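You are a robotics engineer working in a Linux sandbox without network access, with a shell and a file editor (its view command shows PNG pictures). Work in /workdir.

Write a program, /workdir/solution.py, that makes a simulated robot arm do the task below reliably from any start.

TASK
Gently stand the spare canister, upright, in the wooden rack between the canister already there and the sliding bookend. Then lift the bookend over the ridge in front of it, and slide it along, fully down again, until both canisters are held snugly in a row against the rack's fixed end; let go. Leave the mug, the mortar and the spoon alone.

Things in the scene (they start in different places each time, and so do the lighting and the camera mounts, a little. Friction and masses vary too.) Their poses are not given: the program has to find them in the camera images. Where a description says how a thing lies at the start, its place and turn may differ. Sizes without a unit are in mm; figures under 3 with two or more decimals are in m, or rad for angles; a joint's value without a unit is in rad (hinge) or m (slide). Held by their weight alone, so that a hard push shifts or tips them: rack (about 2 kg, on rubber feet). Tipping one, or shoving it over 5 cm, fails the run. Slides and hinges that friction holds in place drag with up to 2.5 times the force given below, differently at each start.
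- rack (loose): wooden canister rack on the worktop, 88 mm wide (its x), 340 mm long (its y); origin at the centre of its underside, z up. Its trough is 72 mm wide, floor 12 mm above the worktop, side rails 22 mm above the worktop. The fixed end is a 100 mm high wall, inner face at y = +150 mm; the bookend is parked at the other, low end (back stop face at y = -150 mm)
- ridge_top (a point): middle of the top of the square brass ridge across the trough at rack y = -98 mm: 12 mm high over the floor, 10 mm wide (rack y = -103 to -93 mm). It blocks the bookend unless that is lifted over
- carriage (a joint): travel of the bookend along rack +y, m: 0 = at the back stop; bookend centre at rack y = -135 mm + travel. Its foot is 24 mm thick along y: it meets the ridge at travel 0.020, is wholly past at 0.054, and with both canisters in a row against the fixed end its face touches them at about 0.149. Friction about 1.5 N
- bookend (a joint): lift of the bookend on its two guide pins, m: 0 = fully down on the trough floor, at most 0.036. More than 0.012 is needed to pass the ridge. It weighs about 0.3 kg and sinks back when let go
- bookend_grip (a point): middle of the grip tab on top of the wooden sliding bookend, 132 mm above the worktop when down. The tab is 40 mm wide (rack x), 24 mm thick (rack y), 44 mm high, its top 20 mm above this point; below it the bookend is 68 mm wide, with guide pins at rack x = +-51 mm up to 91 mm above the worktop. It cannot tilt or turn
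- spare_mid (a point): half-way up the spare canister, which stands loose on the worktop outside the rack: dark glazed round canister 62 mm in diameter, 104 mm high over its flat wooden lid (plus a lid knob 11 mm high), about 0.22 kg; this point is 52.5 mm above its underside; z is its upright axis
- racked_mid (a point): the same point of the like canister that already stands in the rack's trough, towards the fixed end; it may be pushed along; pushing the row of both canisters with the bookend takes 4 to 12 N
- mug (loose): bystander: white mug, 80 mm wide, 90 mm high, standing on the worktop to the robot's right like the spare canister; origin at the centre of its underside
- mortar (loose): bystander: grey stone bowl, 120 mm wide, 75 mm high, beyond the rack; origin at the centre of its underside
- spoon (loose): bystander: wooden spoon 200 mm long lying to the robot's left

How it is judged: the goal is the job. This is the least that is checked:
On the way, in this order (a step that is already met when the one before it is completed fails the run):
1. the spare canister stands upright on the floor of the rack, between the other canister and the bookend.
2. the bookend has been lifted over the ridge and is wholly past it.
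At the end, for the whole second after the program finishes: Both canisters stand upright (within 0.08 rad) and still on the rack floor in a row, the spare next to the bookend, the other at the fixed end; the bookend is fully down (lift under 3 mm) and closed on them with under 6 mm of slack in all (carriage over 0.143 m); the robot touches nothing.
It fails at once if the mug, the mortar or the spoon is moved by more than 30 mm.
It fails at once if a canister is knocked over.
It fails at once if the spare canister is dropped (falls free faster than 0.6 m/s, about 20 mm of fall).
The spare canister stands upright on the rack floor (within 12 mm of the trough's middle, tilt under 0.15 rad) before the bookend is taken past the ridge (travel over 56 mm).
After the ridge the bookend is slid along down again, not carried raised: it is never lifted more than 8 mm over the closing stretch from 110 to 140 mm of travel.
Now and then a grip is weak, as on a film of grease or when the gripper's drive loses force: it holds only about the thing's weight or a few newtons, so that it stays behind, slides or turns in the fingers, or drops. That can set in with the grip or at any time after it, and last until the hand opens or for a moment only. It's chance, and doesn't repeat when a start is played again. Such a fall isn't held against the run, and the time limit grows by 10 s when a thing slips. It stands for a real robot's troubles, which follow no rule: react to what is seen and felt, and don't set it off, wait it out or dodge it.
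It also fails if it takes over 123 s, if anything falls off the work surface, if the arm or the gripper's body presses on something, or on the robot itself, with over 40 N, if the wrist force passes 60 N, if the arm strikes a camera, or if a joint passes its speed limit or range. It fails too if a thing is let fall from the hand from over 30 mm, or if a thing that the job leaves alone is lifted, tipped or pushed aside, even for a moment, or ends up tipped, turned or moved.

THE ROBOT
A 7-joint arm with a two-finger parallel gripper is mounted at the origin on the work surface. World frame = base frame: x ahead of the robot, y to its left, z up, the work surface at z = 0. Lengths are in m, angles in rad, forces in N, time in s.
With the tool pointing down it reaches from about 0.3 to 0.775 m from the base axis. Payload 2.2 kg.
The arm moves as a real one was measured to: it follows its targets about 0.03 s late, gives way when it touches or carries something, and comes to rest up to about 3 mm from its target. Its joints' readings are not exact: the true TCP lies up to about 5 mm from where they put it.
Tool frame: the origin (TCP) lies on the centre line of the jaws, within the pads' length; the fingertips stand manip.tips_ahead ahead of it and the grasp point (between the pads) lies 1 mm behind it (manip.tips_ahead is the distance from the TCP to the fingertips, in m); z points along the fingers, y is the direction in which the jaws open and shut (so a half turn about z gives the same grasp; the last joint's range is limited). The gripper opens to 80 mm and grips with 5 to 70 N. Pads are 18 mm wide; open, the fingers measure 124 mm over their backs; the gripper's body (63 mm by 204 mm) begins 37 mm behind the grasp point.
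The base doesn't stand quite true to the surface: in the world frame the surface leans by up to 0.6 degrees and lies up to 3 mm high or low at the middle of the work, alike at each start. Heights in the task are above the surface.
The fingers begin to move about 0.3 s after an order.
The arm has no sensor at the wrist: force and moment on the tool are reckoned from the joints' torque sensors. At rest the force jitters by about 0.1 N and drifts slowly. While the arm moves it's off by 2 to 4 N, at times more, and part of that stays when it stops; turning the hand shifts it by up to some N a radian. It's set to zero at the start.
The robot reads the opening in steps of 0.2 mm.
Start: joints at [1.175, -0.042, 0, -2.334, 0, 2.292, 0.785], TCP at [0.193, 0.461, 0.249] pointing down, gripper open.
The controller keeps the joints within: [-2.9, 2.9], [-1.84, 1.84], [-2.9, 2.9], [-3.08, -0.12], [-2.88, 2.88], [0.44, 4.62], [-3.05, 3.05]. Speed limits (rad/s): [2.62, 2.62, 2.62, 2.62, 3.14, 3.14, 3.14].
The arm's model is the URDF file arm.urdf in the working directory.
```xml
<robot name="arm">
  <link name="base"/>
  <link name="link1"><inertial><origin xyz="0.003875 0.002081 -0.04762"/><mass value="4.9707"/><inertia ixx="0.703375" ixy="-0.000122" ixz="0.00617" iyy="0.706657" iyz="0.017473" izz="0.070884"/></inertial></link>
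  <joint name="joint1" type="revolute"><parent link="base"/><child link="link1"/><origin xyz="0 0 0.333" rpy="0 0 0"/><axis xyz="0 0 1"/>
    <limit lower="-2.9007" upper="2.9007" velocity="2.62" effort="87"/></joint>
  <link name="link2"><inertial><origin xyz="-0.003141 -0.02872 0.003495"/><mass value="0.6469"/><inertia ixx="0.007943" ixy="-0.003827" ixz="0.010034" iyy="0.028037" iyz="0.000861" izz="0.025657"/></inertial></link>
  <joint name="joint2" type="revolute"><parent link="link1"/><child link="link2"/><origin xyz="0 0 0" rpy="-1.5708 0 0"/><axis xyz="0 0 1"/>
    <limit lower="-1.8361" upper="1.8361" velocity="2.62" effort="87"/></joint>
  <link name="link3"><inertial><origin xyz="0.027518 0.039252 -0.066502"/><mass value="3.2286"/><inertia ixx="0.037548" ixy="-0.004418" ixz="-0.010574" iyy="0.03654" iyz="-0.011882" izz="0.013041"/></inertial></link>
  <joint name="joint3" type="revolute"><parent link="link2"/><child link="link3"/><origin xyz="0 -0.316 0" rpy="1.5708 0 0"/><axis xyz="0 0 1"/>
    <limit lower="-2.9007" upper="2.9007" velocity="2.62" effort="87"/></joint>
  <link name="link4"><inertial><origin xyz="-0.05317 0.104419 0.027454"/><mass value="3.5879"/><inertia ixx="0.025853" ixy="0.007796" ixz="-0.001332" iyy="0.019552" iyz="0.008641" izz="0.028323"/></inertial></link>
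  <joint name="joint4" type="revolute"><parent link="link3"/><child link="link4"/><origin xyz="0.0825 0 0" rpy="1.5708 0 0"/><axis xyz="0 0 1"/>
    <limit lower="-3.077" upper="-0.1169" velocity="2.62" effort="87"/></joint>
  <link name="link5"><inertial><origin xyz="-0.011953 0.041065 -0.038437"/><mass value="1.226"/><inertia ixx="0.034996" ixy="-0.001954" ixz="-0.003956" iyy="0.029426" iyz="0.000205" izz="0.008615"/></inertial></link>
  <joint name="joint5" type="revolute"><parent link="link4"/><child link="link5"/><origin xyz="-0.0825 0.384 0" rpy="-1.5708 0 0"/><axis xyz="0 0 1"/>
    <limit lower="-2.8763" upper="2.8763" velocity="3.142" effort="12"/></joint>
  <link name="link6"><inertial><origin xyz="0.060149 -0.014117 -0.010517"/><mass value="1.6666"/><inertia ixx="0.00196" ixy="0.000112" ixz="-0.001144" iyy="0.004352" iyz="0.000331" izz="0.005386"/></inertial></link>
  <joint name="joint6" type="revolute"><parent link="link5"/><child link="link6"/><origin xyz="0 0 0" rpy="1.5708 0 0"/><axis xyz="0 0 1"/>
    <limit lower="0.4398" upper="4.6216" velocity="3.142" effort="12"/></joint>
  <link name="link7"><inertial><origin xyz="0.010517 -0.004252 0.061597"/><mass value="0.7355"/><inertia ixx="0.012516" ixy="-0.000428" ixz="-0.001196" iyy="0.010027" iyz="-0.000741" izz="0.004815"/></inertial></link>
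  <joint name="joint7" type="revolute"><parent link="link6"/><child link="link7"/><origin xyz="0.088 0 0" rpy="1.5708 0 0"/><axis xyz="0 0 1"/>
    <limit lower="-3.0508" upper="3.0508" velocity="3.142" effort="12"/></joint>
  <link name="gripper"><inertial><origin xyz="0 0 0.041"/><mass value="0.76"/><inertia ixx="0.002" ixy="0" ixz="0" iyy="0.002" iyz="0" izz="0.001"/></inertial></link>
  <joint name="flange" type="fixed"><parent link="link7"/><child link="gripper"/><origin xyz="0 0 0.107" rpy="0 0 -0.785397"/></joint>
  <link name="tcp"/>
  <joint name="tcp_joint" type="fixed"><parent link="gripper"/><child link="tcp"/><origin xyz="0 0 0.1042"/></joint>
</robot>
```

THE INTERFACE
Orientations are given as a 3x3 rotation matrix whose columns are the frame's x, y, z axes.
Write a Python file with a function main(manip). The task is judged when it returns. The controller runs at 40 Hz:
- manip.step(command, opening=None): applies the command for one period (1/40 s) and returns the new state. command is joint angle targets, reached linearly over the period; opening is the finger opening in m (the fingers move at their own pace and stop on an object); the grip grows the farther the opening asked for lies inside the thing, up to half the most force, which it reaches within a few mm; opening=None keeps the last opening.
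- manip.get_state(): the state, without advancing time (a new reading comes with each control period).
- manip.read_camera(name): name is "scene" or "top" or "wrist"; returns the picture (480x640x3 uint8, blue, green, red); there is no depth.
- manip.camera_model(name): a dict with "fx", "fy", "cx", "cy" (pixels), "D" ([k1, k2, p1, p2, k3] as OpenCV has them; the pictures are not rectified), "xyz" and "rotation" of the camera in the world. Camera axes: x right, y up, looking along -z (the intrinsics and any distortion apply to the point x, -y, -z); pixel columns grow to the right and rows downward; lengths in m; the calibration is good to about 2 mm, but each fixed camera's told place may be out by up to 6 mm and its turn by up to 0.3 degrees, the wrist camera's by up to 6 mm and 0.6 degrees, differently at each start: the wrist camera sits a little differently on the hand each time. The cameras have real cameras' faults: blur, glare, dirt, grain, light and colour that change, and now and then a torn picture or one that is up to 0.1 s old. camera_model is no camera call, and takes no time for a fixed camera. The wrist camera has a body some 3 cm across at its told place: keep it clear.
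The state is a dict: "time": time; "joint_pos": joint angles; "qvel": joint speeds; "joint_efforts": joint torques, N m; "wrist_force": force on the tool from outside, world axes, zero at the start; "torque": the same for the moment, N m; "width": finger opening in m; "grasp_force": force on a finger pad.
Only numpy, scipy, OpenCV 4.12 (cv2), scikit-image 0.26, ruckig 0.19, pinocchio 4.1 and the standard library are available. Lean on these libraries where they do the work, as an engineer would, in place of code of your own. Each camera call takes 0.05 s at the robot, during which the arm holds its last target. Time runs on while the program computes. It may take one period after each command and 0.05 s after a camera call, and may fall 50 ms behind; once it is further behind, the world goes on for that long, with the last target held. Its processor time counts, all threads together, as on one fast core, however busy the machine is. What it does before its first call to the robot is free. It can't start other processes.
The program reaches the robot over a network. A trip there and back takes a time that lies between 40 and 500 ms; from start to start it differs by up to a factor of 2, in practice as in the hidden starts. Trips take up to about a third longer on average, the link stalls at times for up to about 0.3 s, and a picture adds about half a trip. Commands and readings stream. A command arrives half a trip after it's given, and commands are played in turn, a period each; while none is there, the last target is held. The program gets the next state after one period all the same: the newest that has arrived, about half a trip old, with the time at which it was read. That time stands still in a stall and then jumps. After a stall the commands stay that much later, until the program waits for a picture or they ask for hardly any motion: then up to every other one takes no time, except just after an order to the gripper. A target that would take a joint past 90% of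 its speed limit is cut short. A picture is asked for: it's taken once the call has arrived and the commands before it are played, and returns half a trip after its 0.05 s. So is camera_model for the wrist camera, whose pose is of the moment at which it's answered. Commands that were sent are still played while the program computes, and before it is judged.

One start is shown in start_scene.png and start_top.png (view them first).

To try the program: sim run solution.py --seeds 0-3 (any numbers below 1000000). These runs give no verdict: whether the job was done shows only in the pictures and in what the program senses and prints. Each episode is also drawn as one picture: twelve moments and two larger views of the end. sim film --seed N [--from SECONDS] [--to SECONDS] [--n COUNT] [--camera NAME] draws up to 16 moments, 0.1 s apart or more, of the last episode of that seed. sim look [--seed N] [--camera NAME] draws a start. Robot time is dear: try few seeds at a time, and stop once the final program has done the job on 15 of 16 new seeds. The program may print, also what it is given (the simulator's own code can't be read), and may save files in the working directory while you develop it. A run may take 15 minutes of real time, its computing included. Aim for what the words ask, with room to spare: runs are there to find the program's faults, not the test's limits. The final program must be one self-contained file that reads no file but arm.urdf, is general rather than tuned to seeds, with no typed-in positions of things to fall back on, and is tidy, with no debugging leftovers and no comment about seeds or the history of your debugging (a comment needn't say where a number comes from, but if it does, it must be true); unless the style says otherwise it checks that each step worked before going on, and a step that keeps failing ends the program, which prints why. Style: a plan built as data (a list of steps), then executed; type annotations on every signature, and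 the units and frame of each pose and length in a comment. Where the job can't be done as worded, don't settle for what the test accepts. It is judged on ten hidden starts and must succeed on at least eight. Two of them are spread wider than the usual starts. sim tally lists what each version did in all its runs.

```bash
cd /workdir; ls -la; sim --help; nproc; python3 --version
```

View /workdir/start_scene.png

View /workdir/start_top.png

```text
total 688
drwxr-xr-x  3 agent agent   4096 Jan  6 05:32 .
drwxr-xr-x 23 root  root    4096 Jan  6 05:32 ..
-rw-r--r--  1 agent agent   3568 Jan  1  1970 arm.urdf
drwxr-xr-x  2 agent agent   4096 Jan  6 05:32 pics
-rw-r--r--  1 agent agent 353102 Jan  1  1970 start_scene.png
-rw-r--r--  1 agent agent 331510 Jan  1  1970 start_top.png
usage: sim [-h] {run,look,film,tally} ...

positional arguments:
  {run,look,film,tally}

options:
  -h, --help            show this help message and exit
4
Python 3.13.15
```

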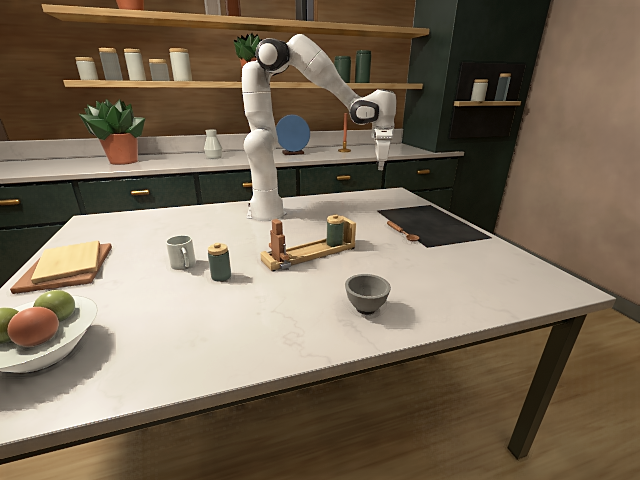

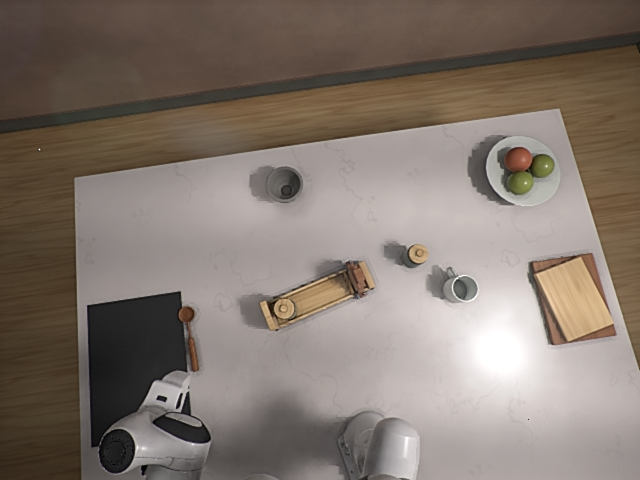

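```bash
cd /workdir; for c in run look film tally; do sim $c --help; done; ls pics; sim tally
```

```bash
cd /workdir; for s in 0 1 2 3 4 5 6 7; do sim look --seed $s --camera top; done; sim look --seed 0 --camera wrist; ls pics
```

```text
usage: sim run [-h] [--seeds SEEDS] [--film] program

positional arguments:
  program

options:
  -h, --help     show this help message and exit
  --seeds SEEDS
  --film
usage: sim look [-h] [--seed SEED] [--camera CAMERA]

options:
  -h, --help       show this help message and exit
  --seed SEED
  --camera CAMERA
usage: sim film [-h] [--seed SEED] [--from START] [--to STOP] [--n N]
                [--camera CAMERA]

options:
  -h, --help       show this help message and exit
  --seed SEED
  --from START
  --to STOP
  --n N
  --camera CAMERA
usage: sim tally [-h] [program]

positional arguments:
  program

options:
  -h, --help  show this help message and exit
no runs yet
```

```text
picture: /workdir/pics/look_1.png
picture: /workdir/pics/look_2.png
picture: /workdir/pics/look_3.png
picture: /workdir/pics/look_4.png
picture: /workdir/pics/look_5.png
picture: /workdir/pics/look_6.png
picture: /workdir/pics/look_7.png
picture: /workdir/pics/look_8.png
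picture: /workdir/pics/look_9.png
look_1.png
look_2.png
look_3.png
look_4.png
look_5.png
look_6.png
look_7.png
look_8.png
look_9.png
```

```bash
cd /workdir; python3 -c "
import cv2,numpy as np
im=[cv2.imread(f'pics/look_{i}.png') for i in range(1,10)]
print([i.shape for i in im])
cv2.imwrite('m.png',np.vstack([np.hstack(im[i:i+3]) for i in (0,3,6)]))"
```

View /workdir/m.png

```text
[(480, 640, 3), (480, 640, 3), (480, 640, 3), (480, 640, 3), (480, 640, 3), (480, 640, 3), (480, 640, 3), (480, 640, 3), (480, 640, 3)]
```

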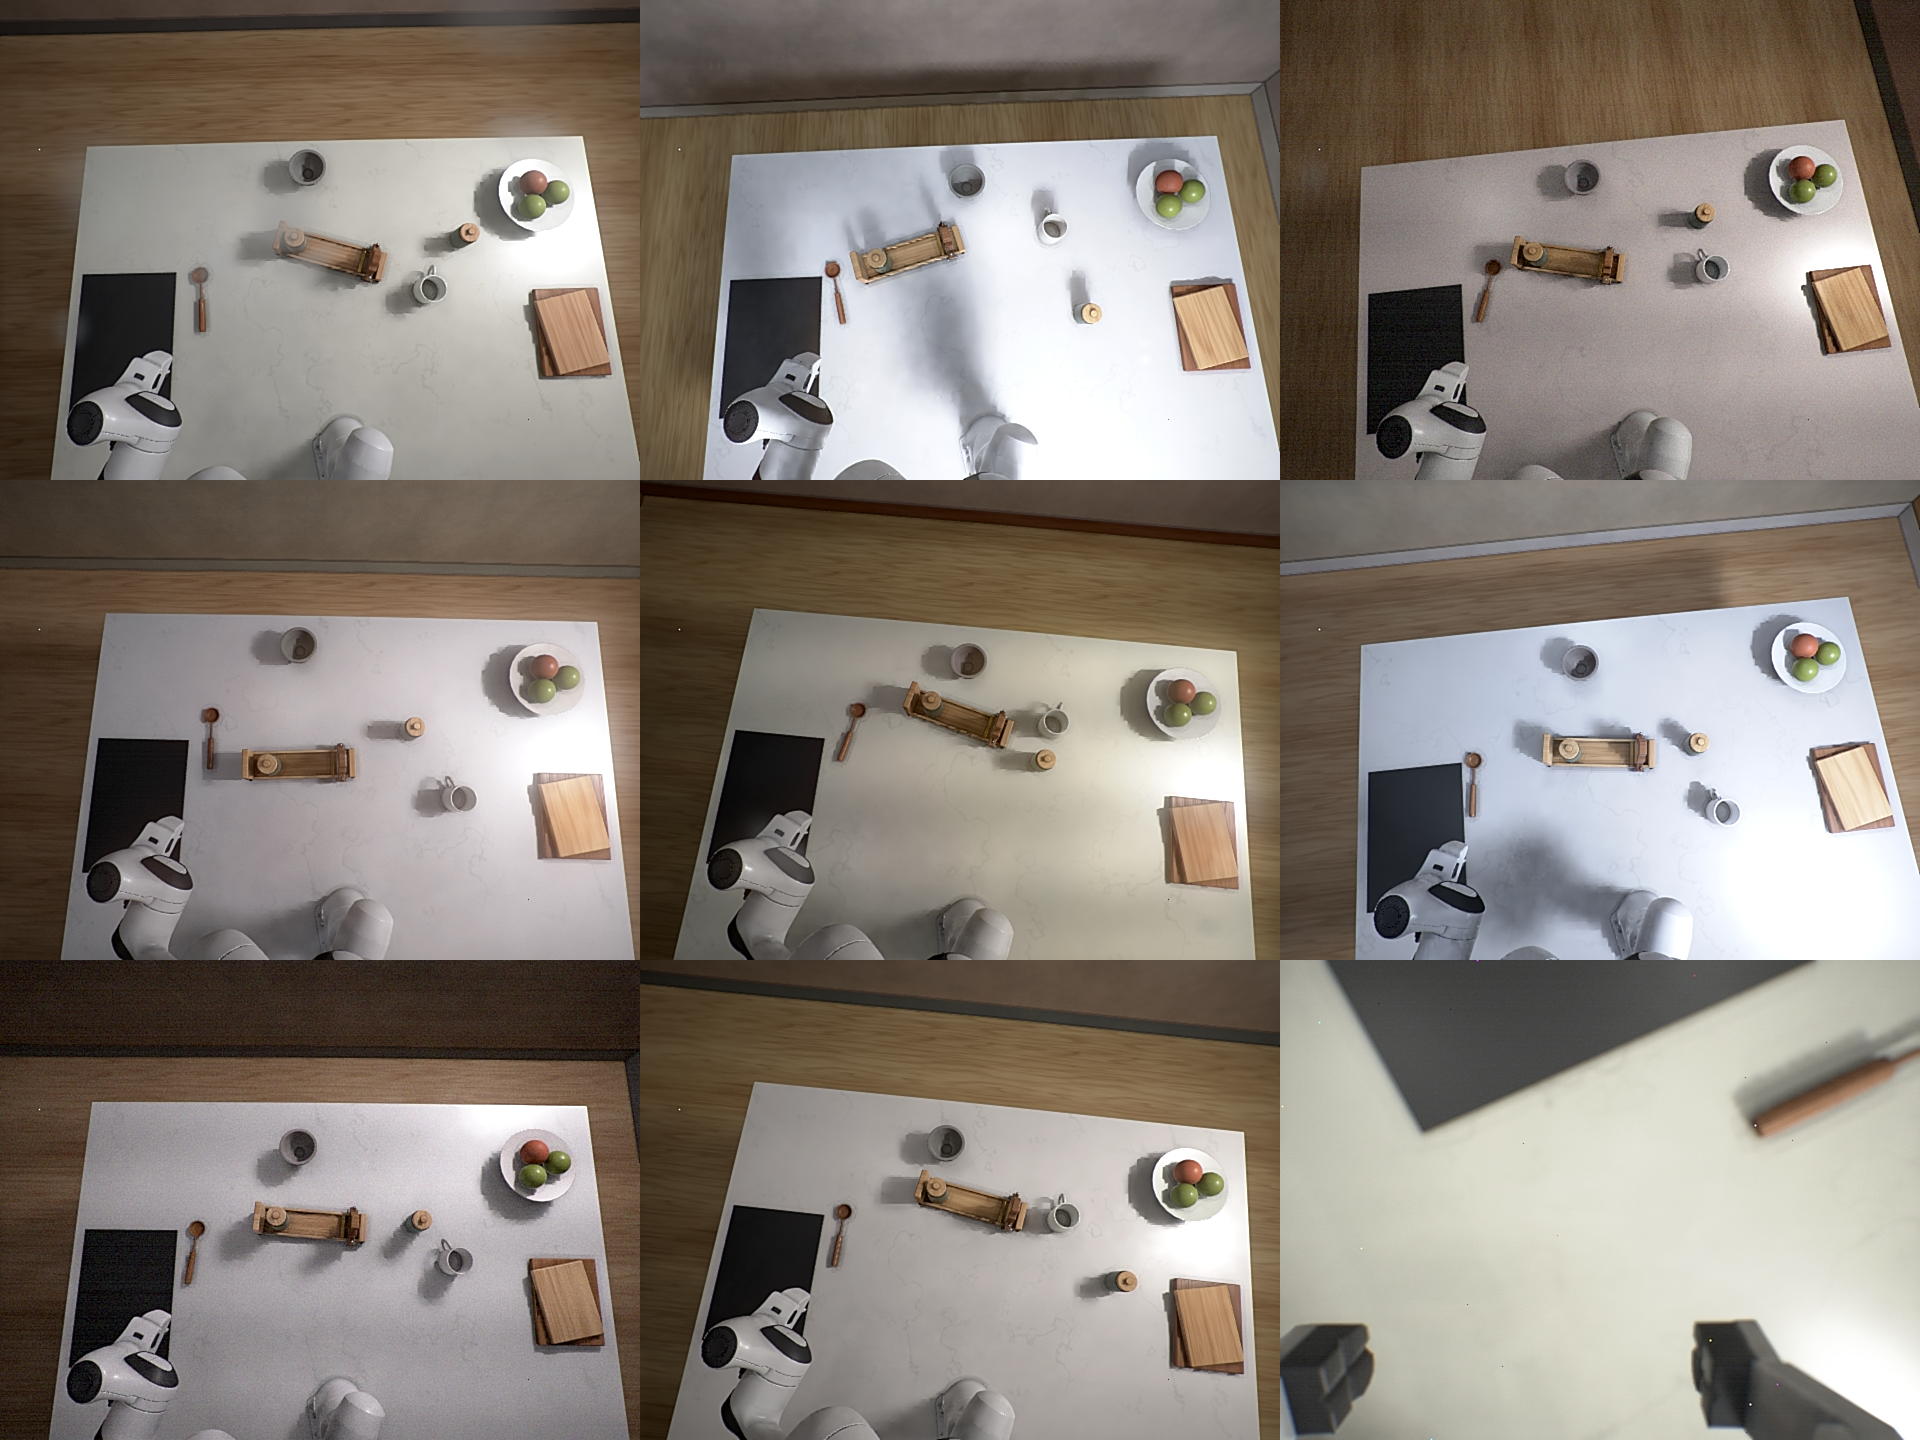

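```bash
cd /workdir; mkdir -p d; cat > ex0.py <<'E'
import numpy as np, cv2, pickle, time, os
import pinocchio as pin
def main(manip):
    print([a for a in dir(manip) if not a.startswith('_')], manip.tips_ahead)
    s=manip.get_state(); print(s)
    out={}
    for n in ('top','scene','wrist'):
        t=manip.get_state()['time']
        im=manip.read_camera(n); t1=manip.get_state()['time']; m=manip.camera_model(n)
        print(n,t,t1,manip.get_state()['time'],m)
        out[n]=(im,m)
    model=pin.buildModelFromUrdf('arm.urdf'); d=model.createData()
    pin.framesForwardKinematics(model,d,np.array(s['joint_pos'])); T=d.oMf[model.getFrameId('tcp')]
    print(T)
    m=out['wrist'][1]
    print(T.rotation.T@(np.array(m['xyz'])-T.translation), T.rotation.T@np.array(m['rotation']))
    q=np.array(s['joint_pos'])
    for i in range(30):
        s=manip.step(q+np.array([-.002*i,0,0,0,0,0,0])); print(i,round(s['time'],3),s['joint_pos'][0],np.round(s['wrist_force'],2))
    pickle.dump(out,open(f'd/ex0_{int(time.time()*1000)}.pk','wb'))
E
sim run ex0.py --seeds 0-1; ls d pics
```

```text
seed 0: ran (5.23 s)
  peaks (forces smoothed over 0.04 s; joint_speed as a share of its limit): {'wrist_N': 0.68, 'joint_speed': 0.04}
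  printed:
    ['IKError', 'camera_model', 'get_state', 'read_camera', 'step', 'tips_ahead'] 0.008
    {'time': 0.0, 'joint_pos': array([ 1.17472207e+00, -4.24571864e-02,  1.09302197e-04, -2.33648109e+00,
            3.82200417e-05,  2.29217542e+00,  7.85428260e-01]), 'qvel': array([-9.63652846e-04, -3.79649611e-05, -9.04735422e-04,  2.41031855e-04,
            3.73898968e-04,  2.06746035e-03,  2.97802005e-05]), 'joint_efforts': array([ -0.04245876, -27.09736148,  -0.08491967,  21.73268697,
             0.46624432,   2.60088607,   0.08121201]), 'wrist_force': array([0., 0., 0.]), 'torque': array([-0.00288942, -0.00186898, -0.00434614]), 'grasp_force': 0.0, 'width': 0.080496}
    top 0.0 0.5333 0.5333 {'fx': 390.05, 'fy': 389.66, 'cx': 321.43, 'cy': 240.47, 'D': array([-5.334e-02,  6.130e-02,  9.000e-05,  2.300e-04, -2.032e-02]), 'xyz': array([0.36217774, 0.06399321, 1.22374201]), 'rotation': array([[-0.02610067,  0.98034238, -0.19556988],
           [-0.99965667, -0.02514602,  0.00736306],
           [ 0.00230051,  0.19569492,  0.98066213]])}
    scene 0.5333 1.3333 1.3333 {'fx': 332.17777777777775, 'fy': 332.17777777777775, 'cx': 319.5, 'cy': 239.5, 'D': array([ 0.001 , -0.0002,  0.    ,  0.    ,  0.    ]), 'xyz': array([ 1.4402713 , -0.19836465,  0.5582938 ]), 'rotation': array([[ 2.96937528e-01, -4.31175302e-01,  8.52007021e-01],
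           [ 9.54896588e-01,  1.34809682e-01, -2.64572968e-01],
           [-7.81466207e-04,  8.92140240e-01,  4.51757879e-01]])}
    wrist 1.3333 2.1 2.6 {'fx': 422.9333333333333, 'fy': 422.9333333333333, 'cx': 319.09999999999997, 'cy': 233.36666666666667, 'D': array([0.0232, 0.    , 0.    , 0.    , 0.    ]), 'xyz': array([0.23446481, 0.51377193, 0.33182081]), 'rotation': array([[ 9.22301847e-01,  3.67593736e-01,  1.19306948e-01],
           [-3.86470298e-01,  8.77166719e-01,  2.84989921e-01],
           [ 1.08425774e-04, -3.08955323e-01,  9.51076546e-01]])}
      R =
         0.38575     0.922603 -0.000741926
        0.922602    -0.385751  -0.00169334
     -0.00184848 -3.12953e-05    -0.999998
      p = 0.192494 0.460481 0.248568
    
    [ 0.06520204  0.01816258 -0.08337355] [[-7.80405446e-04  9.51645710e-01  3.07196735e-01]
     [ 9.99999686e-01  7.85148511e-04  1.08145644e-04]
     [-1.38278722e-04  3.07196723e-01 -9.51646024e-01]]
    0 2.625 1.1747261997501992 [ 0.21 -0.03 -0.21]
    1 2.767 1.1747245232639325 [ 0.23  0.1  -0.24]
    2 2.792 1.174723269266691 [ 0.2   0.09 -0.22]
    3 2.817 1.174729617803818 [ 0.26 -0.03 -0.26]
    4 2.833 1.1747253732559368 [ 0.23  0.   -0.22]
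    5 2.85 1.1747345404208798 [ 0.15 -0.01 -0.27]
    6 2.875 1.1747353671876022 [ 0.2  -0.02 -0.28]
    7 2.9 1.1747278638440377 [ 0.28 -0.02 -0.24]
    8 2.925 1.1747354342732252 [ 0.28  0.   -0.3 ]
    9 2.95 1.174721773081595 [ 0.22  0.03 -0.24]
    10 2.975 1.174732081901186 [ 0.19 -0.02 -0.22]
    11 3.0 1.1747423574988403 [ 0.25 -0.07 -0.22]
    12 3.025 1.1747186786054937 [ 0.26  0.04 -0.24]
    13 3.058 1.1747184977347003 [ 0.28 -0.   -0.31]
    14 3.083 1.1747282689965772 [ 0.31 -0.01 -0.31]
    15 3.108 1.1747227471468085 [ 0.34  0.11 -0.26]
    16 3.133 1.1747295123695662 [ 0.28  0.05 -0.35]
    17 3.158 1.1747204818703911 [ 0.29 -0.01 -0.37]
    18 3.183 1.1747247920383141 [ 0.3  -0.04 -0.32]
    19 3.208 1.1746928542240445 [ 0.14  0.18 -0.16]
    20 3.233 1.1744384196669821 [-0.12  0.33 -0.03]
    21 3.242 1.1742464820757321 [-0.4   0.35  0.14]
    22 3.242 1.1742464820757321 [-0.4   0.35  0.14]
    23 3.258 1.1737017547316597 [-0.63  0.81  0.18]
    24 3.283 1.1724178089350497 [-1.45  1.1   0.19]
    25 3.308 1.170526941926488 [-1.74  0.59 -1.09]
    26 3.333 1.1681484257694266 [-1.71  1.18 -0.49]
    27 3.358 1.1654676529434602 [-2.54 -0.06 -0.5 ]
    28 3.383 1.1626654851249045 [-1.04  0.85 -0.05]
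    29 3.408 1.1599164857406918 [-2.31  1.08 -0.77]
seed 1: ran (4.99 s)
  peaks (forces smoothed over 0.04 s; joint_speed as a share of its limit): {'wrist_N': 0.7, 'joint_speed': 0.03}
  printed:
    ['IKError', 'camera_model', 'get_state', 'read_camera', 'step', 'tips_ahead'] 0.008
    {'time': 0.0, 'joint_pos': array([ 1.17472971e+00, -4.24501836e-02,  9.86457709e-05, -2.33648869e+00,
            4.03786057e-05,  2.29219563e+00,  7.85413157e-01]), 'qvel': array([-0.00081989,  0.00032714,  0.00097093,  0.00109153,  0.00049731,
            0.00132122,  0.00031144]), 'joint_efforts': array([ -0.04171186, -27.09180387,  -0.08224792,  21.73930269,
             0.47119498,   2.60302059,   0.08112499]), 'wrist_force': array([0., 0., 0.]), 'torque': array([ 0.00428882, -0.00981261,  0.00290316]), 'grasp_force': 0.0, 'width': 0.080496}
    top 0.0 0.4833 0.4833 {'fx': 390.05, 'fy': 389.66, 'cx': 321.43, 'cy': 240.47, 'D': array([-5.334e-02,  6.130e-02,  9.000e-05,  2.300e-04, -2.032e-02]), 'xyz': array([0.34480864, 0.07465761, 1.24486836]), 'rotation': array([[-0.04073353,  0.97823322, -0.20347126],
           [-0.9991582 , -0.04087092,  0.00352851],
           [-0.00486435,  0.20344371,  0.97907456]])}
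    scene 0.4833 1.2417 1.2417 {'fx': 332.17777777777775, 'fy': 332.17777777777775, 'cx': 319.5, 'cy': 239.5, 'D': array([ 0.001 , -0.0002,  0.    ,  0.    ,  0.    ]), 'xyz': array([ 1.44281585, -0.21994537,  0.51999553]), 'rotation': array([[ 0.32408364, -0.40068377,  0.85698443],
           [ 0.9460243 ,  0.13458625, -0.29482971],
           [ 0.00279516,  0.90627758,  0.42267379]])}
    wrist 1.2417 1.9583 2.4417 {'fx': 422.9333333333333, 'fy': 422.9333333333333, 'cx': 319.09999999999997, 'cy': 233.36666666666667, 'D': array([0.0232, 0.    , 0.    , 0.    , 0.    ]), 'xyz': array([0.23446058, 0.51377469, 0.33182694]), 'rotation': array([[ 9.22301775e-01,  3.67593873e-01,  1.19307087e-01],
           [-3.86470470e-01,  8.77166639e-01,  2.84989936e-01],
           [ 1.08357463e-04, -3.08955390e-01,  9.51076524e-01]])}
      R =
         0.38574     0.922607 -0.000741683
        0.922606    -0.385741  -0.00168737
     -0.00184288 -3.33941e-05    -0.999998
      p = 0.192496 0.460482 0.248563
    
    [ 0.0652026   0.01815689 -0.08338435] [[-7.91264511e-04  9.51643958e-01  3.07202133e-01]
     [ 9.99999677e-01  7.96100842e-04  1.09568571e-04]
     [-1.40293608e-04  3.07202120e-01 -9.51644281e-01]]
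    0 2.467 1.1747224437017858 [-0.11 -0.    0.15]
    1 2.492 1.1747208706281729 [-0.14  0.11  0.14]
    2 2.517 1.1747185370568698 [-0.15  0.02  0.13]
    3 2.542 1.1747249124994026 [-0.13  0.11  0.12]
    4 2.567 1.174738818464767 [-0.17  0.07  0.11]
    5 2.625 1.174729103249108 [-0.16  0.13  0.08]
    6 2.65 1.1747229284363017 [-0.14  0.12  0.16]
    7 2.675 1.1747354927521338 [-0.08  0.08  0.08]
    8 2.7 1.1747272830741333 [-0.16  0.15  0.13]
    9 2.725 1.1747255945789306 [-0.15  0.05  0.05]
    10 2.75 1.1747288234332554 [-0.08  0.09  0.07]
    11 2.758 1.1747350211409917 [-0.15  0.09  0.11]
    12 2.758 1.1747350211409917 [-0.15  0.09  0.11]
    13 2.758 1.1747350211409917 [-0.15  0.09  0.11]
    14 2.758 1.1747350211409917 [-0.15  0.09  0.11]
    15 2.783 1.1747370651638378 [-0.13  0.17  0.14]
    16 2.808 1.1747311852723579 [-0.13  0.15  0.13]
    17 2.833 1.1747180586033295 [-0.14  0.19  0.05]
    18 2.858 1.1747304463291803 [-0.2   0.15  0.02]
    19 2.883 1.1747280199236605 [-0.24  0.14  0.14]
    20 2.908 1.174728186910284 [-0.2   0.12  0.17]
    21 2.933 1.1746384737539988 [-0.69  0.29  0.47]
    22 3.058 1.1684232635274112 [-0.3   1.39  0.75]
    23 3.083 1.1666383591768876 [-1.33  1.3   0.32]
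    24 3.108 1.164826705191681 [-1.01  1.23 -0.47]
    25 3.125 1.1635758044774276 [-0.54  1.63 -0.4 ]
    26 3.15 1.1616456436354365 [-0.49  2.06 -0.32]
    27 3.175 1.159654022886161 [-0.63  1.07  0.43]
    28 3.2 1.1576057516937823 [-0.74  0.91  0.45]
    29 3.225 1.1555393925110202 [-0.58  1.56  0.17]
seed 0 drawn, picture: /workdir/pics/film_2_0.png
seed 1 drawn, picture: /workdir/pics/film_2_1.png
2 run
d:
ex0_1799213576074.pk
ex0_1799213576124.pk

pics:
film_2_0.png
film_2_1.png
look_1.png
look_2.png
look_3.png
look_4.png
look_5.png
look_6.png
look_7.png
look_8.png
look_9.png
```

```bash
cd /workdir; python3 -c "
import cv2,numpy as np
im=[cv2.imread(f'pics/look_{i}.png')[150:340,190:510] for i in range(1,9)]
im=[cv2.resize(i,None,fx=3,fy=3,interpolation=cv2.INTER_CUBIC) for i in im]
cv2.imwrite('m.png',np.vstack([np.hstack(im[i:i+2]) for i in (0,2,4)]))"
```

View /workdir/m.png

View /workdir/pics/film_2_0.png

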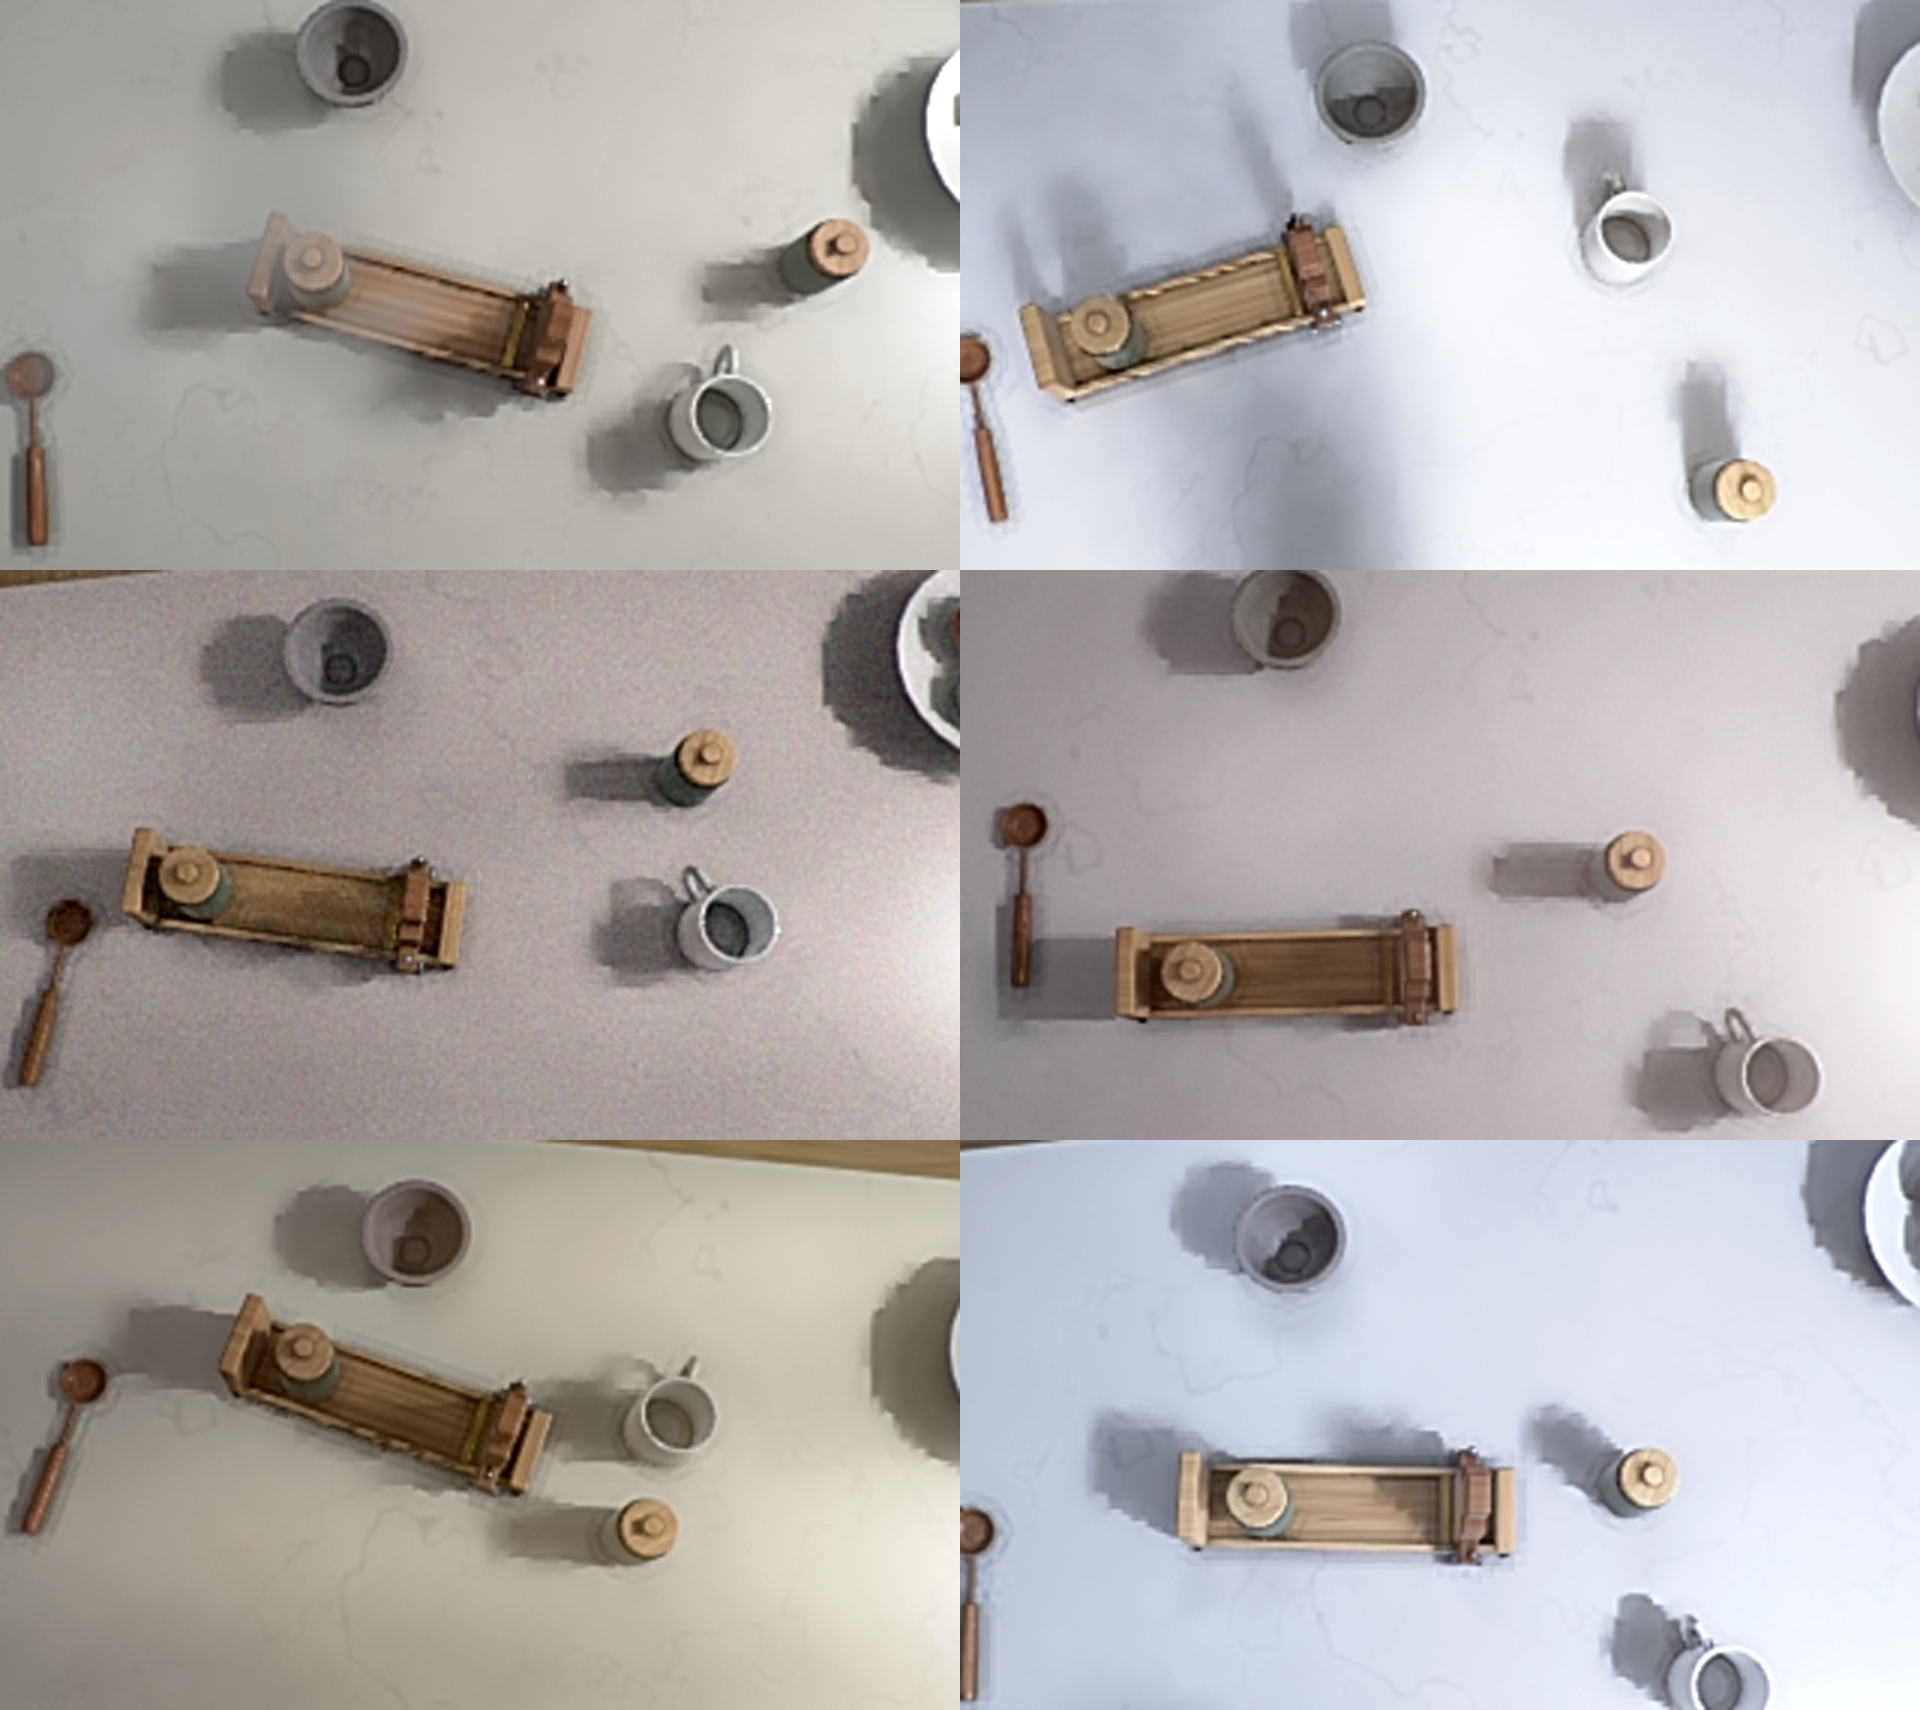

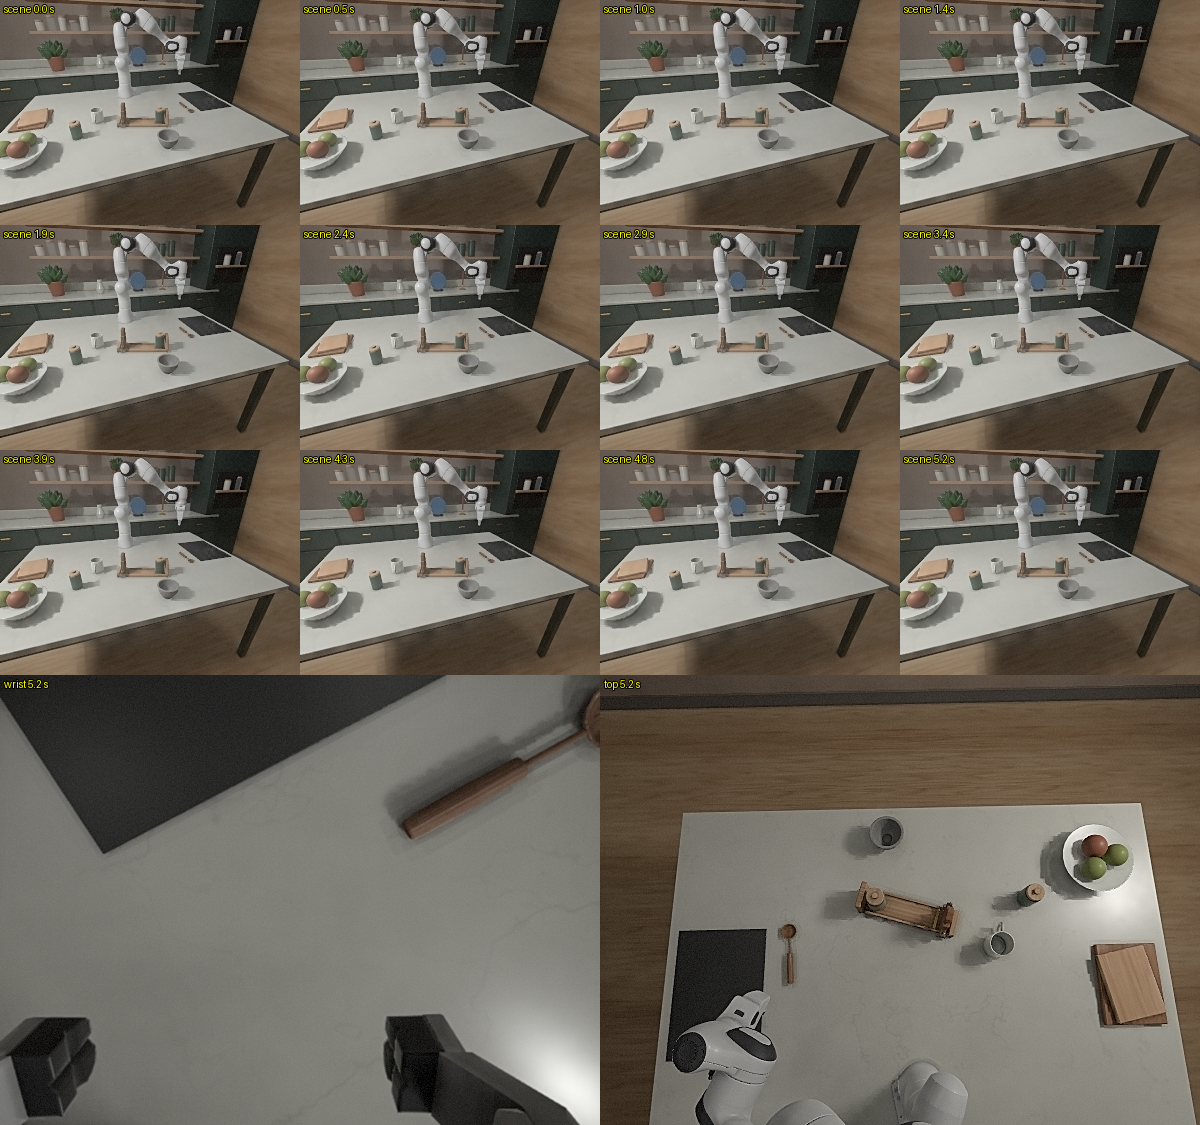

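```bash
cd /workdir; cat > ex1.py <<'E'
import numpy as np, cv2, pickle, time
import pinocchio as pin
DT=1/40
model=pin.buildModelFromUrdf('arm.urdf'); data=model.createData(); FID=model.getFrameId('tcp')
def fk(q):
    pin.framesForwardKinematics(model,data,np.asarray(q)); T=data.oMf[FID]; return T.translation.copy(),T.rotation.copy()
def down(yaw):
    c,s=np.cos(yaw),np.sin(yaw); return np.array([[c,s,0],[s,-c,0],[0,0,-1.]])
def ik(p,R,q):
    q=q.copy()
    for i in range(20):
        pp,RR=fk(q); e=np.r_[p-pp,pin.log3(R@RR.T),-q[2]]
        if np.abs(e).max()<1e-6: break
        J=pin.computeFrameJacobian(model,data,q,FID,pin.LOCAL_WORLD_ALIGNED)
        q+=np.linalg.solve(np.vstack([J,np.eye(7)[2]]),e)
    return q
def proj(m,P):
    c=(P-m['xyz'])@m['rotation']; x=c[...,0]/-c[...,2]; y=c[...,1]/c[...,2]
    k1,k2,p1,p2,k3=m['D']; r=x*x+y*y; f=1+r*(k1+r*(k2+r*k3))
    return np.stack([m['fx']*(x*f+2*p1*x*y+p2*(r+2*x*x))+m['cx'],m['fy']*(y*f+p1*(r+2*y*y)+2*p2*x*y)+m['cy']],-1)
def ortho(im,m,z):
    X,Y=np.meshgrid(np.arange(.25,.8,.002),np.arange(-.52,.36,.002),indexing='ij')
    uv=proj(m,np.stack([X,Y,X*0+z],-1)).astype(np.float32)
    return cv2.remap(im,uv[...,0],uv[...,1],cv2.INTER_LINEAR)
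def wood(o):
    f=np.log(cv2.GaussianBlur(o.astype(np.float32),(0,0),1.5)+8); c=f[...,2]-f[...,0]; return (c-np.median(c)>.25).astype(np.uint8)
def coarse(im,m):
    w=cv2.morphologyEx(wood(ortho(im,m,.03)),cv2.MORPH_CLOSE,np.ones((7,7)))
    n,l,st,ce=cv2.connectedComponentsWithStats(w); k=1+np.argmax(st[1:,4])
    P=np.argwhere(l==k)*.002+[.25,-.52]; c=P.mean(0); v=np.linalg.eigh(np.cov(P.T))[1][:,1]; v*=np.sign(v[1])
    w=wood(ortho(im,m,.104)); n,l,st,ce=cv2.connectedComponentsWithStats(w)
    ks=[k for k in range(1,n) if 450<st[k,4]<1100 and abs(st[k,2]-st[k,3])<8 and ce[k,0]<260]
    return c,np.arctan2(-v[0],v[1]),ce[ks[0]][::-1]*.002+[.25,-.52]
class R:
    def __init__(s,m):
        s.m=m; s.s=m.get_state(); s.q=np.array(s.s['joint_pos']); s.p,Rr=fk(s.q); s.yaw=np.arctan2(Rr[1,0],Rr[0,0]); s.log=[]; s.pics=[]; s.tag=''
    def step(s,o=None):
        s.s=s.m.step(s.q,o); s.log.append((s.tag,s.p.copy(),fk(s.s['joint_pos'])[0],s.s))
    def move(s,p,yaw=None,v=.3,lin=False):
        p=np.array(p,float); yaw=s.yaw if yaw is None else yaw; p0,y0=s.p.copy(),s.yaw; d=np.linalg.norm(p-p0)
        T=d/v if lin else max(1.875*d/v,1.875*abs(yaw-y0)/1.8,(5.8*d/1.5)**.5,.2); n=int(T/DT)+1
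        for i in range(1,n+1):
            t=i/n; u=t if lin else t**3*(10-15*t+6*t*t); s.p=p0+u*(p-p0); s.yaw=y0+u*(yaw-y0); s.q=ik(s.p,down(s.yaw),s.q); s.step()
    def hold(s,t,o=None):
        for i in range(int(t/DT)): s.step(o)
    def pic(s,tag,n='wrist'):
        s.hold(.3); im=s.m.read_camera(n); st=s.m.get_state(); s.pics.append((tag,n,im,st,s.m.camera_model(n) if n!='wrist' else None))
        print(tag,round(st['time'],2),'err',np.round((fk(st['joint_pos'])[0]-s.p)*1e3,1),'F',np.round(st['wrist_force'],1),st['width'],st['grasp_force'])
def main(manip):
    r=R(manip); wm=manip.camera_model('wrist'); q0=manip.get_state()['joint_pos']
    r.pic('top','top'); r.pic('scene','scene'); _,_,im,_,m=r.pics[0]
    c,a,sp=coarse(im,m); print(c,a,sp)
    ex=np.array([np.cos(a),np.sin(a),0]); ey=np.array([-np.sin(a),np.cos(a),0]); C=np.r_[c,0]; Z=np.array([0,0,1.])
    r.move(C+.28*Z,a,v=.5); r.pic('r1')
    r.move(C+.20*Z+.08*ey,a); r.pic('r2')
    r.move(C+.20*Z-.08*ey,a); r.pic('r3')
    r.move(C+.20*Z-.135*ey,a); r.pic('r4')
    r.move(C+.22*Z-.1*ey,a+np.pi/2); r.pic('r5')
    r.move(C+.22*Z+.08*ey,a-np.pi/2); r.pic('r6')
    r.move(C+.20*Z+.0*ey,a-np.pi/2); r.pic('r7')
    S=np.r_[sp,0]
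    r.move(S+.22*Z,a-np.pi/2); r.pic('s1')
    r.move(S+.15*Z,a-np.pi/2); r.pic('s2')
    r.move(S+.15*Z,a); r.pic('s3')
    r.move(S+.22*Z,a); r.hold(1.,0.); r.pic('closed')
    pickle.dump(dict(pics=r.pics,log=r.log,wm=wm,q0=q0,c=c,a=a,sp=sp),open(f'd/ex1_{int(c[0]*1e4)}.pk','wb'))
E
sim run ex1.py --seeds 0-2; ls d
```

```text
seed 0: ran (31.82 s)
  peaks (forces smoothed over 0.04 s; joint_speed as a share of its limit): {'wrist_N': 4.6, 'joint_speed': 0.63}
  printed:
    top 1.41 err [-0.1 -0.4 -0.5] F [ 0.7  0.1 -0. ] 0.080496 0.0
    scene 2.42 err [-0.1 -0.4 -0.5] F [ 0.8  0.3 -0.2] 0.080496 0.0
    [ 0.54412395 -0.0324639 ] -0.364612593213487 [ 0.59764262 -0.37882295]
    r1 5.84 err [ 0.1 -0.1 -1.1] F [ 4.2 -6.7 -1.1] 0.080496 0.0
    r2 7.55 err [ 0.2 -0.4 -0.8] F [ 4.9 -6.6 -1.2] 0.080496 0.0
    r3 9.68 err [ 0.2  0.  -1. ] F [ 4.8 -6.7 -0.3] 0.080496 0.0
    r4 11.15 err [ 0.  -0.5 -0.8] F [ 3.9 -6.5 -1.1] 0.080496 0.0
    r5 13.94 err [ 0.3 -0.6 -1.4] F [-2.4  0.1 -1. ] 0.080496 0.0
    r6 18.35 err [-0.4 -0.  -0.4] F [ -4.  -12.6  -1.6] 0.080496 0.0
    r7 19.95 err [ 0.4 -0.2 -1. ] F [ -2.6 -11.3   0.6] 0.080496 0.0
    s1 23.31 err [-0.2  0.2 -0.8] F [ -2.7 -10.8   0.2] 0.080496 0.0
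    s2 25.0 err [ 0.  -0.  -1.1] F [ -2.8 -11.4  -0.1] 0.080496 0.0
    s3 27.75 err [ 0.1  0.1 -1.1] F [ 4.9 -5.9 -0.5] 0.080496 0.0
    closed 30.15 err [-0.3  0.4 -0.8] F [ 4.6 -6.5 -0.8] 0.0007019999999999999 0.0
seed 1: ran (31.25 s)
  peaks (forces smoothed over 0.04 s; joint_speed as a share of its limit): {'wrist_N': 3.57, 'joint_speed': 0.63}
  printed:
    top 1.27 err [-0.1 -0.4 -0.5] F [-0.6  0.8  0. ] 0.080496 0.0
    scene 2.37 err [-0.1 -0.4 -0.5] F [-0.6  0.7  0.1] 0.080496 0.0
    [0.568652   0.21169846] 0.28165852015976056 [ 0.353325   -0.29462857]
    r1 5.0 err [-0.  -0.4 -0.9] F [-4.  -0.8  0. ] 0.080496 0.0
    r2 6.73 err [ 0.3 -0.5 -0.9] F [-3.1  0.2 -0.3] 0.080496 0.0
    r3 8.76 err [-0.6 -0.3 -1. ] F [-3.3 -0.5  0.4] 0.080496 0.0
    r4 10.17 err [-0.  -0.5 -1.2] F [-2.5 -0.1  0.5] 0.080496 0.0
    r5 12.7 err [ 1.2 -0.5 -1.2] F [1.7 2.  0.2] 0.080496 0.0
    r6 17.1 err [-0.4 -0.3 -0.5] F [-6.1  3.4  0.2] 0.080496 0.0
    r7 18.67 err [ 0.  -0.4 -0.8] F [-6.2  4.8 -0.3] 0.080496 0.0
    s1 23.16 err [-0.3  0.7 -0.5] F [-5.5  6.4  0.6] 0.080496 0.0
    s2 24.67 err [-0.2  0.5 -0.3] F [-4.9  4.9 -0.3] 0.080496 0.0
    s3 27.26 err [-0.2  0.3 -0.2] F [-2.9 -0.7  0.4] 0.080496 0.0
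    closed 29.74 err [ 0.2 -0.2 -0.9] F [-3.   0.3 -0.9] 0.000468 0.0
seed 2: ran (28.89 s)
  peaks (forces smoothed over 0.04 s; joint_speed as a share of its limit): {'wrist_N': 5.36, 'joint_speed': 0.63}
  printed:
    top 1.1 err [-0.1 -0.4 -0.5] F [ 0.  -0.5  0.3] 0.080496 0.0
    scene 1.86 err [-0.1 -0.4 -0.5] F [ 0.  -0.5  0.4] 0.080496 0.0
    [0.55051929 0.16853742] -0.2513019293222398 [ 0.64155126 -0.26446657]
    r1 4.5 err [-0.1 -0.3 -0.9] F [-1.4 -1.3  0.8] 0.080496 0.0
    r2 6.09 err [ 0.3 -0.3 -0.8] F [-2.3 -0.5  0.3] 0.080496 0.0
    r3 7.92 err [-0.  -0.1 -0.9] F [-1.5 -1.1 -0.3] 0.080496 0.0
    r4 9.3 err [-0.6 -0.1 -0.7] F [-1.8 -2.1 -0.2] 0.080496 0.0
    r5 11.81 err [ 0.3 -0.7 -1.4] F [-0.3 -2.  -0.2] 0.080496 0.0
    r6 16.04 err [-0.2 -0.2 -0.4] F [-2.7  0.2  1.1] 0.080496 0.0
    r7 17.41 err [ 0.1 -0.6 -0.3] F [-3.2  1.4 -0.4] 0.080496 0.0
    s1 21.07 err [-0.3  0.1 -0.6] F [-2.9  1.9 -0.8] 0.080496 0.0
    s2 22.49 err [-0.1 -0.  -1. ] F [-2.7 -0.6  0.2] 0.080496 0.0
    s3 25.03 err [-0.1 -0.  -1. ] F [-1.5 -1.5  0.1] 0.080496 0.0
    closed 27.43 err [-0.  -0.1 -0.7] F [-2.5 -2.4 -0.9] 0.000468 0.0
seed 0 drawn, picture: /workdir/pics/film_5_0.png
seed 1 drawn, picture: /workdir/pics/film_5_1.png
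seed 2 drawn, picture: /workdir/pics/film_5_2.png
3 run
ex0_1799213576074.pk
ex0_1799213576124.pk
ex1_5441.pk
ex1_5505.pk
ex1_5686.pk
```

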